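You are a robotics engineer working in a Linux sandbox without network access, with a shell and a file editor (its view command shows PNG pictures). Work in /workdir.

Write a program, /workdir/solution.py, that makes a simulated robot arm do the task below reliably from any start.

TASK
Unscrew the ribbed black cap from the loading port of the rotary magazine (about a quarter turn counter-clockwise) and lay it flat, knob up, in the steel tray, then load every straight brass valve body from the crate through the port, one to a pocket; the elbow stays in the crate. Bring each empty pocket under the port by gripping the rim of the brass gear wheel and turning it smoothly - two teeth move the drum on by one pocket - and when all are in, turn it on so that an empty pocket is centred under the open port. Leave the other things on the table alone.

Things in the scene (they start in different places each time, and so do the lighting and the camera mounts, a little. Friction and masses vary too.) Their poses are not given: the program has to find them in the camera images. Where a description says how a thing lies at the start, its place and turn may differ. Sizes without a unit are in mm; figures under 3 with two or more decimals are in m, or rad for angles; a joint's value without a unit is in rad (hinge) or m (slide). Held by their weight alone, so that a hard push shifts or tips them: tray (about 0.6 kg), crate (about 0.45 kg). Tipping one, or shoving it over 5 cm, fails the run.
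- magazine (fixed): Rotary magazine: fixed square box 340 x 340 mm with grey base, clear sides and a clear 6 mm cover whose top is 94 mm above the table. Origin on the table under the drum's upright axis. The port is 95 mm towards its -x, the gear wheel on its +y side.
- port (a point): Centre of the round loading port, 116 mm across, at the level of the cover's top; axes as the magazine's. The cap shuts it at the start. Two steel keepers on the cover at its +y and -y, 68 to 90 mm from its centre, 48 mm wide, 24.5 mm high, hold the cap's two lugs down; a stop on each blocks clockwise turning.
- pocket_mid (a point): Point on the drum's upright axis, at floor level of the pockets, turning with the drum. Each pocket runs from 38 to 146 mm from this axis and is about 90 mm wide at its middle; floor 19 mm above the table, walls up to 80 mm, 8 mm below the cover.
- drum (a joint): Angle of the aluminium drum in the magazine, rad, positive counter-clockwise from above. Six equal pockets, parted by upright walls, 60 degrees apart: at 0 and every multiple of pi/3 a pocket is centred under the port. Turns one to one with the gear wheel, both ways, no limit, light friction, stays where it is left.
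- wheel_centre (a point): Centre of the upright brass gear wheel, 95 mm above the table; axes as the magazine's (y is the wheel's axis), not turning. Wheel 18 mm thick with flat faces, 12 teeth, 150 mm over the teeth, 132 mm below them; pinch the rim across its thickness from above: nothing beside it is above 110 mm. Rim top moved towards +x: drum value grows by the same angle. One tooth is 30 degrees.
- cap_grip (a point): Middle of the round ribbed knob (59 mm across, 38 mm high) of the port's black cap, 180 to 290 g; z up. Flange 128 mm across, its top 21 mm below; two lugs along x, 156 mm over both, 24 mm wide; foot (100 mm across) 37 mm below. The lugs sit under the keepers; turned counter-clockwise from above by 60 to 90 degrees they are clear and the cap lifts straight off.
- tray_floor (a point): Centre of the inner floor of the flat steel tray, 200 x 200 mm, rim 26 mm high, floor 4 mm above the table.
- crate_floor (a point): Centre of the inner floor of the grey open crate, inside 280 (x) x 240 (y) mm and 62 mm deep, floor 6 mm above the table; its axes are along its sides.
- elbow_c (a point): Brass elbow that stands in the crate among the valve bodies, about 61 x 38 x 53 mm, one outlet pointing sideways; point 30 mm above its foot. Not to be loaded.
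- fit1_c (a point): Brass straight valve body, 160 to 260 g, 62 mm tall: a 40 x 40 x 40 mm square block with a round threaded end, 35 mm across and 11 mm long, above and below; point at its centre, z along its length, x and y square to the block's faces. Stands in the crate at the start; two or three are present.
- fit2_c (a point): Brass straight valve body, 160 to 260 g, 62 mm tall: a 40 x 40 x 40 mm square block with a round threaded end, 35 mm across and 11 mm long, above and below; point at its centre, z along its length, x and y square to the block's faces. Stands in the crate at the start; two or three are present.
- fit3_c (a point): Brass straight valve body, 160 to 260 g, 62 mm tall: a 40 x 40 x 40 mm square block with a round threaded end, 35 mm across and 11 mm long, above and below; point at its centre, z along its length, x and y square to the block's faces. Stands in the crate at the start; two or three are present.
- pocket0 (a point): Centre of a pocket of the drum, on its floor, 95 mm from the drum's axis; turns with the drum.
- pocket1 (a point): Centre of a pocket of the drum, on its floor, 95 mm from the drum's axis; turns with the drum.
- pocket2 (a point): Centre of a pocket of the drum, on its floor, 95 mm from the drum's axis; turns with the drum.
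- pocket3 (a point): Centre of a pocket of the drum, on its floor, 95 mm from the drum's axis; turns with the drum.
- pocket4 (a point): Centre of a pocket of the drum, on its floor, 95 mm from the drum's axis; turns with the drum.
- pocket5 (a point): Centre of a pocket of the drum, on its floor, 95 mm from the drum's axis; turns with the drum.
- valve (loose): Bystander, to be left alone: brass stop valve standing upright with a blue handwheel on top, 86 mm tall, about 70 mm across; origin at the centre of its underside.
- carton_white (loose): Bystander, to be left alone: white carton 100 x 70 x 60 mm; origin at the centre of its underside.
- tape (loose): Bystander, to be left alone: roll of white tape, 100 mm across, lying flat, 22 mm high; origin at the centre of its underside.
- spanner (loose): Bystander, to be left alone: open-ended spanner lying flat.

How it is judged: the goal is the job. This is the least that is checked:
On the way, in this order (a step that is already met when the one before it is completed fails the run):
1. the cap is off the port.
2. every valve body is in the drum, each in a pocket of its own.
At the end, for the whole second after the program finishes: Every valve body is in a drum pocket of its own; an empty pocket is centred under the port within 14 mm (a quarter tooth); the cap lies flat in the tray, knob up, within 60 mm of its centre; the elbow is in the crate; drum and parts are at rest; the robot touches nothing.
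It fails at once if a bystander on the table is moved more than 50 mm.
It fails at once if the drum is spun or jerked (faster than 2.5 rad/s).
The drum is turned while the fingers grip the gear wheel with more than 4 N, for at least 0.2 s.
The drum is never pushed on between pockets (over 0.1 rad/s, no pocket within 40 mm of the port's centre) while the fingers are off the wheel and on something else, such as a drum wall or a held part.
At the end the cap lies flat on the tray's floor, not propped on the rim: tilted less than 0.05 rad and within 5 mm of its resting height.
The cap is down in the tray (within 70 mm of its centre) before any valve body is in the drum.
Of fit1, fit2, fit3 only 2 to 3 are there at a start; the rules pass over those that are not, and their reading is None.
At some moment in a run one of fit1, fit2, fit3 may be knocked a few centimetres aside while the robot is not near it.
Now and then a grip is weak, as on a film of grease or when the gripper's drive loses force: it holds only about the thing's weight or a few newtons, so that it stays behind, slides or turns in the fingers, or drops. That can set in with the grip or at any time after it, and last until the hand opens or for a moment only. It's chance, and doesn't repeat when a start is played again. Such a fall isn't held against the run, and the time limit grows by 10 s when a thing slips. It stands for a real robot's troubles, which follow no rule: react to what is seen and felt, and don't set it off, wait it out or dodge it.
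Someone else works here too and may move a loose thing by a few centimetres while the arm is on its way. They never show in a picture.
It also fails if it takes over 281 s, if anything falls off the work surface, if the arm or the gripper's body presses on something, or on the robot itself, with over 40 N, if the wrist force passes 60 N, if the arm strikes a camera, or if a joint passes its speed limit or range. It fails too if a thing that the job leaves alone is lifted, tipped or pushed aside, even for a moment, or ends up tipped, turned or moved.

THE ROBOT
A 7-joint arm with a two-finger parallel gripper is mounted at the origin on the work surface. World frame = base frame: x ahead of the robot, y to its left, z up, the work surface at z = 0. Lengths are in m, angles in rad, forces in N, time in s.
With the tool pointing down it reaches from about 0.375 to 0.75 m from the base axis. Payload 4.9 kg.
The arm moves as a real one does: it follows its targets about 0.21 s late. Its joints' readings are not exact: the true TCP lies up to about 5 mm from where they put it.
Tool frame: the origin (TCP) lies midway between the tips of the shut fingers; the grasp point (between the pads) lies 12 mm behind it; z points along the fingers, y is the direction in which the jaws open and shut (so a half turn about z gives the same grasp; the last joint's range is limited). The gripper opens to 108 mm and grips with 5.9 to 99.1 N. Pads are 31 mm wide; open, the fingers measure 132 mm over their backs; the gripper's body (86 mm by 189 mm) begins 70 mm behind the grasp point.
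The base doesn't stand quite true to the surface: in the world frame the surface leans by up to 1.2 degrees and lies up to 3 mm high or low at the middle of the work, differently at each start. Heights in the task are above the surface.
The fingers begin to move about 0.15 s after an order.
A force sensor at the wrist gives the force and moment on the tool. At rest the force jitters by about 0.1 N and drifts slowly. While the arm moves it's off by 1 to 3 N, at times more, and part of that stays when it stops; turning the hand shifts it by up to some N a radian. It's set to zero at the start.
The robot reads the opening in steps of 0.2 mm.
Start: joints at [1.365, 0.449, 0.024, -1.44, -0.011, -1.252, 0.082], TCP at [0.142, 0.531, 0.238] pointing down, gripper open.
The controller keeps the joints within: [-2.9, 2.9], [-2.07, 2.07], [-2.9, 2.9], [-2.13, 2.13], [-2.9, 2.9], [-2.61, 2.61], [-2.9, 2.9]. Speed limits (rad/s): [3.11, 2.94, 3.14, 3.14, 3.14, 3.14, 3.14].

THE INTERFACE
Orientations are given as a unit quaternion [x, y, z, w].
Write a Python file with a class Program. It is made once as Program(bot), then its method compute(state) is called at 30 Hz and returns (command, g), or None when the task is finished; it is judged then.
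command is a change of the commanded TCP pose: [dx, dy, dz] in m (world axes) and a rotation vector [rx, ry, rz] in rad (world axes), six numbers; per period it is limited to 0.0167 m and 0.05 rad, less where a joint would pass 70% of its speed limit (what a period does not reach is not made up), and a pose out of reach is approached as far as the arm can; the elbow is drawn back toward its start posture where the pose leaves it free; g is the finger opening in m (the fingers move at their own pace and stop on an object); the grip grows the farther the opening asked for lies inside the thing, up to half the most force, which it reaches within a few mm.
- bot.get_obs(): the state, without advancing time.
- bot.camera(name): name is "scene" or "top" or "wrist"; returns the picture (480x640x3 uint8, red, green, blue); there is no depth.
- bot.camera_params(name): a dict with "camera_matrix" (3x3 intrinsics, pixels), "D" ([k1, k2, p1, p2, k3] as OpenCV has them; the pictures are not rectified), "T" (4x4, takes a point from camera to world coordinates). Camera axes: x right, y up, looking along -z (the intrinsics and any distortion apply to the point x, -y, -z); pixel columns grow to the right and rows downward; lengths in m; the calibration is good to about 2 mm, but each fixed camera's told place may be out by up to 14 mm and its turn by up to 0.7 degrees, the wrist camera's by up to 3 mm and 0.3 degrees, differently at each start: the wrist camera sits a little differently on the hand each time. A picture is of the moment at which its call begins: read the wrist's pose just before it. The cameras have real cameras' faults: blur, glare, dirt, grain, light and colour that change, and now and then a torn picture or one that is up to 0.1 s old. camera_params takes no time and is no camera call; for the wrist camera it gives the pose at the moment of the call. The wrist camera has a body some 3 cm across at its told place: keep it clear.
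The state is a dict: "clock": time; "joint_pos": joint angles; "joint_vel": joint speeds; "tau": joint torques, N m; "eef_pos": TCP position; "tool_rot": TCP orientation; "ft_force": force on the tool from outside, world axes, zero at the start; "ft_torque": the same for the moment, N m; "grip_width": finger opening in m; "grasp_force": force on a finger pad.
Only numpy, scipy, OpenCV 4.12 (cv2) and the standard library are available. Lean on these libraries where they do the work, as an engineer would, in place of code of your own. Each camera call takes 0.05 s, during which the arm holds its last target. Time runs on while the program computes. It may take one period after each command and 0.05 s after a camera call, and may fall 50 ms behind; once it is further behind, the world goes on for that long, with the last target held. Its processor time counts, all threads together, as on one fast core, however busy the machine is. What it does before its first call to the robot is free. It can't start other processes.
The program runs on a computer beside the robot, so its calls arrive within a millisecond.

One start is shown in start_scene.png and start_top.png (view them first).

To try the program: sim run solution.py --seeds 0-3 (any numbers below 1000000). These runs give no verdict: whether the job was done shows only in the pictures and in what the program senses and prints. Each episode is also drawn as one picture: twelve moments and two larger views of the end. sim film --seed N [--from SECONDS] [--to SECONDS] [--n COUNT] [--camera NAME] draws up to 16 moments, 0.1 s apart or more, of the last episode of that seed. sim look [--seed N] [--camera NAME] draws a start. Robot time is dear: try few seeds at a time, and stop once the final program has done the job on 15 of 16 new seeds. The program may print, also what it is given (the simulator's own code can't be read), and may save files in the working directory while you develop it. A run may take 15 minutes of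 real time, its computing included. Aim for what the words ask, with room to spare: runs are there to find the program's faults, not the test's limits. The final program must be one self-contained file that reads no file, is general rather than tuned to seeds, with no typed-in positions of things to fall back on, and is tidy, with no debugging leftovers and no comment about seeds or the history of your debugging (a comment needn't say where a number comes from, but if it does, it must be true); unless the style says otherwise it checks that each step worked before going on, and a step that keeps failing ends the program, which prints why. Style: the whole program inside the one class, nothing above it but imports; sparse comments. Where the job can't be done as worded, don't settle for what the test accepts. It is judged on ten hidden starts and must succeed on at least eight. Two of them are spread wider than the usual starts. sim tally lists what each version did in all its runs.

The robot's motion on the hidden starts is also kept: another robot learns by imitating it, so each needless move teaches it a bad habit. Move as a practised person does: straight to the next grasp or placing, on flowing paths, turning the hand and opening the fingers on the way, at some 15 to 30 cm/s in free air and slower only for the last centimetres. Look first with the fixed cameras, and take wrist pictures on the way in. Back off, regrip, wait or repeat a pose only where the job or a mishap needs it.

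View /workdir/start_scene.png

View /workdir/start_top.png

```bash
cd /workdir; ls -la; sim --help; sim run --help; sim film --help; sim look --help; nproc; python3 -c "import cv2,scipy,numpy;print(cv2.__version__,scipy.__version__,numpy.__version__)"; pip list 2>/dev/null
```

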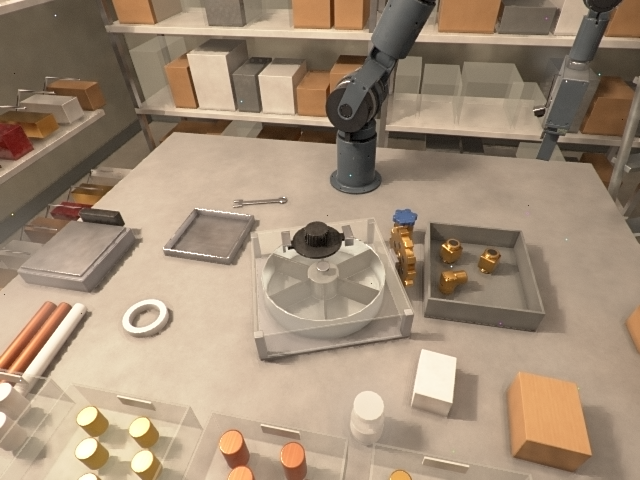

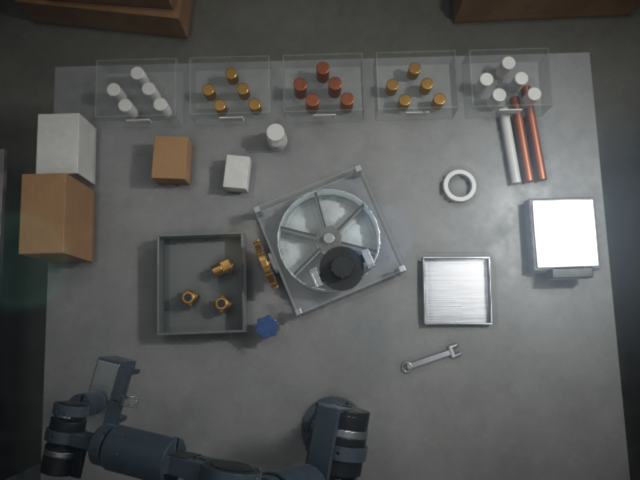

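```text
total 700
drwxr-xr-x  3 agent agent   4096 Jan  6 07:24 .
drwxr-xr-x 23 root  root    4096 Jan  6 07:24 ..
drwxr-xr-x  2 agent agent   4096 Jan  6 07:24 pics
-rw-r--r--  1 agent agent 410633 Jan  1  1970 start_scene.png
-rw-r--r--  1 agent agent 287233 Jan  1  1970 start_top.png
usage: sim [-h] {run,look,film,tally} ...

positional arguments:
  {run,look,film,tally}

options:
  -h, --help            show this help message and exit
usage: sim run [-h] [--seeds SEEDS] [--film] program

positional arguments:
  program

options:
  -h, --help     show this help message and exit
  --seeds SEEDS
  --film
usage: sim film [-h] [--seed SEED] [--from START] [--to STOP] [--n N]
                [--camera CAMERA]

options:
  -h, --help       show this help message and exit
  --seed SEED
  --from START
  --to STOP
  --n N
  --camera CAMERA
usage: sim look [-h] [--seed SEED] [--camera CAMERA]

options:
  -h, --help       show this help message and exit
  --seed SEED
  --camera CAMERA
4
4.12.0 1.16.1 2.3.5
```

```bash
cd /workdir; mkdir -p d; cat > grab.py <<'E'
import numpy as np, cv2, pickle, time, os
class Program:
    def __init__(s,bot):
        s.bot=bot
    def compute(s,st):
        d={'st':st}
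        for n in ('top','scene','wrist'):
            d[n+'_p']=s.bot.camera_params(n)
            d[n]=[s.bot.camera(n) for _ in range(3)]
        k=len([f for f in os.listdir('d') if f.startswith('g')])
        pickle.dump(d,open('d/g%03d.pkl'%k,'wb'))
        if k==0:
            print(st); 
            for n in ('top','scene','wrist'): print(n,d[n+'_p'])
        return None
E
time sim run grab.py --seeds 0-3; ls d pics; sim tally
```

```text
seed 0: ran (1.75 s)
  peaks (forces smoothed over 0.04 s; joint_speed as a share of its limit): {'wrist_N': 0.03, 'joint_speed': 0.0}
seed 1: ran (1.75 s)
  peaks (forces smoothed over 0.04 s; joint_speed as a share of its limit): {'wrist_N': 0.04, 'joint_speed': 0.0}
seed 2: ran (1.75 s)
  peaks (forces smoothed over 0.04 s; joint_speed as a share of its limit): {'wrist_N': 0.03, 'joint_speed': 0.0}
seed 3: ran (1.75 s)
  peaks (forces smoothed over 0.04 s; joint_speed as a share of its limit): {'wrist_N': 0.03, 'joint_speed': 0.0}
  printed:
    {'clock': 0.0, 'joint_pos': array([ 1.36518615,  0.44993784,  0.02433895, -1.4405665 , -0.01105261,
           -1.25232204,  0.08160141]), 'joint_vel': array([-7.24549024e-05,  6.77936360e-04, -1.42428857e-04, -4.54689573e-04,
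            9.00433967e-05, -9.45816871e-04, -1.62789280e-04]), 'tau': array([ 7.94120982e-01, -4.03534661e+01, -1.76164329e+00,  1.46469200e+01,
           -7.73591090e-01, -5.34623172e-02,  2.98543836e-02]), 'eef_pos': array([0.14227149, 0.53104325, 0.23797618]), 'tool_rot': array([ 7.93360005e-01,  6.08752494e-01, -4.37990886e-04,  3.35127027e-04]), 'ft_force': array([0., 0., 0.]), 'ft_torque': array([-0.0018467 , -0.00256725, -0.00392576]), 'grasp_force': 0.0, 'grip_width': 0.107484}
    top {'camera_matrix': array([[612.06666667,   0.        , 318.96666667],
           [  0.        , 611.29333333, 246.06      ],
           [  0.        ,   0.        ,   1.        ]]), 'D': array([0., 0., 0., 0., 0.]), 'T': array([[ 0.02357035,  0.9888649 , -0.14693758,  0.23872811],
           [-0.99971659,  0.02282274, -0.00677205,  0.00599848],
           [-0.00334313,  0.14705555,  0.98912258,  1.85167486],
           [ 0.        ,  0.        ,  0.        ,  1.        ]])}
    scene {'camera_matrix': array([[386.35,   0.  , 326.08],
           [  0.  , 385.81, 248.81],
           [  0.  ,   0.  ,   1.  ]]), 'D': array([0., 0., 0., 0., 0.]), 'T': array([[-0.19302993, -0.70795553,  0.67936619,  1.16471689],
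           [ 0.98117011, -0.13455748,  0.13856223,  0.13610559],
           [-0.00668209,  0.69332046,  0.72059843,  0.7590514 ],
           [ 0.        ,  0.        ,  0.        ,  1.        ]])}
    wrist {'camera_matrix': array([[231.52289951,   0.        , 321.1369028 ],
           [  0.        , 231.62570016, 240.86803954],
           [  0.        ,   0.        ,   1.        ]]), 'D': array([0., 0., 0., 0., 0.]), 'T': array([[ 9.66030295e-01,  2.52237433e-01,  5.62294087e-02,
             1.38579154e-01],
           [-2.58428772e-01,  9.42720064e-01,  2.10934706e-01,
             6.01282709e-01],
           [ 1.97037091e-04, -2.18300613e-01,  9.75881552e-01,
             4.28116425e-01],
           [ 0.00000000e+00,  0.00000000e+00,  0.00000000e+00,
             1.00000000e+00]])}
4 run
d:
g000.pkl
g001.pkl
g002.pkl
g003.pkl

pics:
version 1, grab.py: 4 runs, on seeds 0-3; peak wrist force 0 N, highest fall 0 mm, largest shift of a thing to be left alone 0 mm
The program as it stands hasn't run.

real	0m23.665s
user	0m0.037s
sys	0m0.022s
```

```bash
cd /workdir; sim run grab.py --seeds 4-19 | grep -c ran; cat > mont.py <<'E'
import pickle,cv2,numpy as np,sys
cam=sys.argv[1]; ids=list(map(int,sys.argv[2:]))
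ims=[pickle.load(open('d/g%03d.pkl'%i,'rb'))[cam][0][:,:,::-1] for i in ids]
rows=[np.hstack(ims[i:i+3]) for i in range(0,len(ims),3)]
cv2.imwrite('m.png',np.vstack(rows))
E
python3 mont.py top 0 1 2 3 4 5 6 7 8; cp m.png m1.png; python3 mont.py scene 0 1 2 3 4 5 6 7 8; cp m.png m2.png;python3 mont.py wrist 0 1 2 3 4 5; ls pics
```

View /workdir/m1.png

View /workdir/m2.png

View /workdir/m.png

```text
16
```

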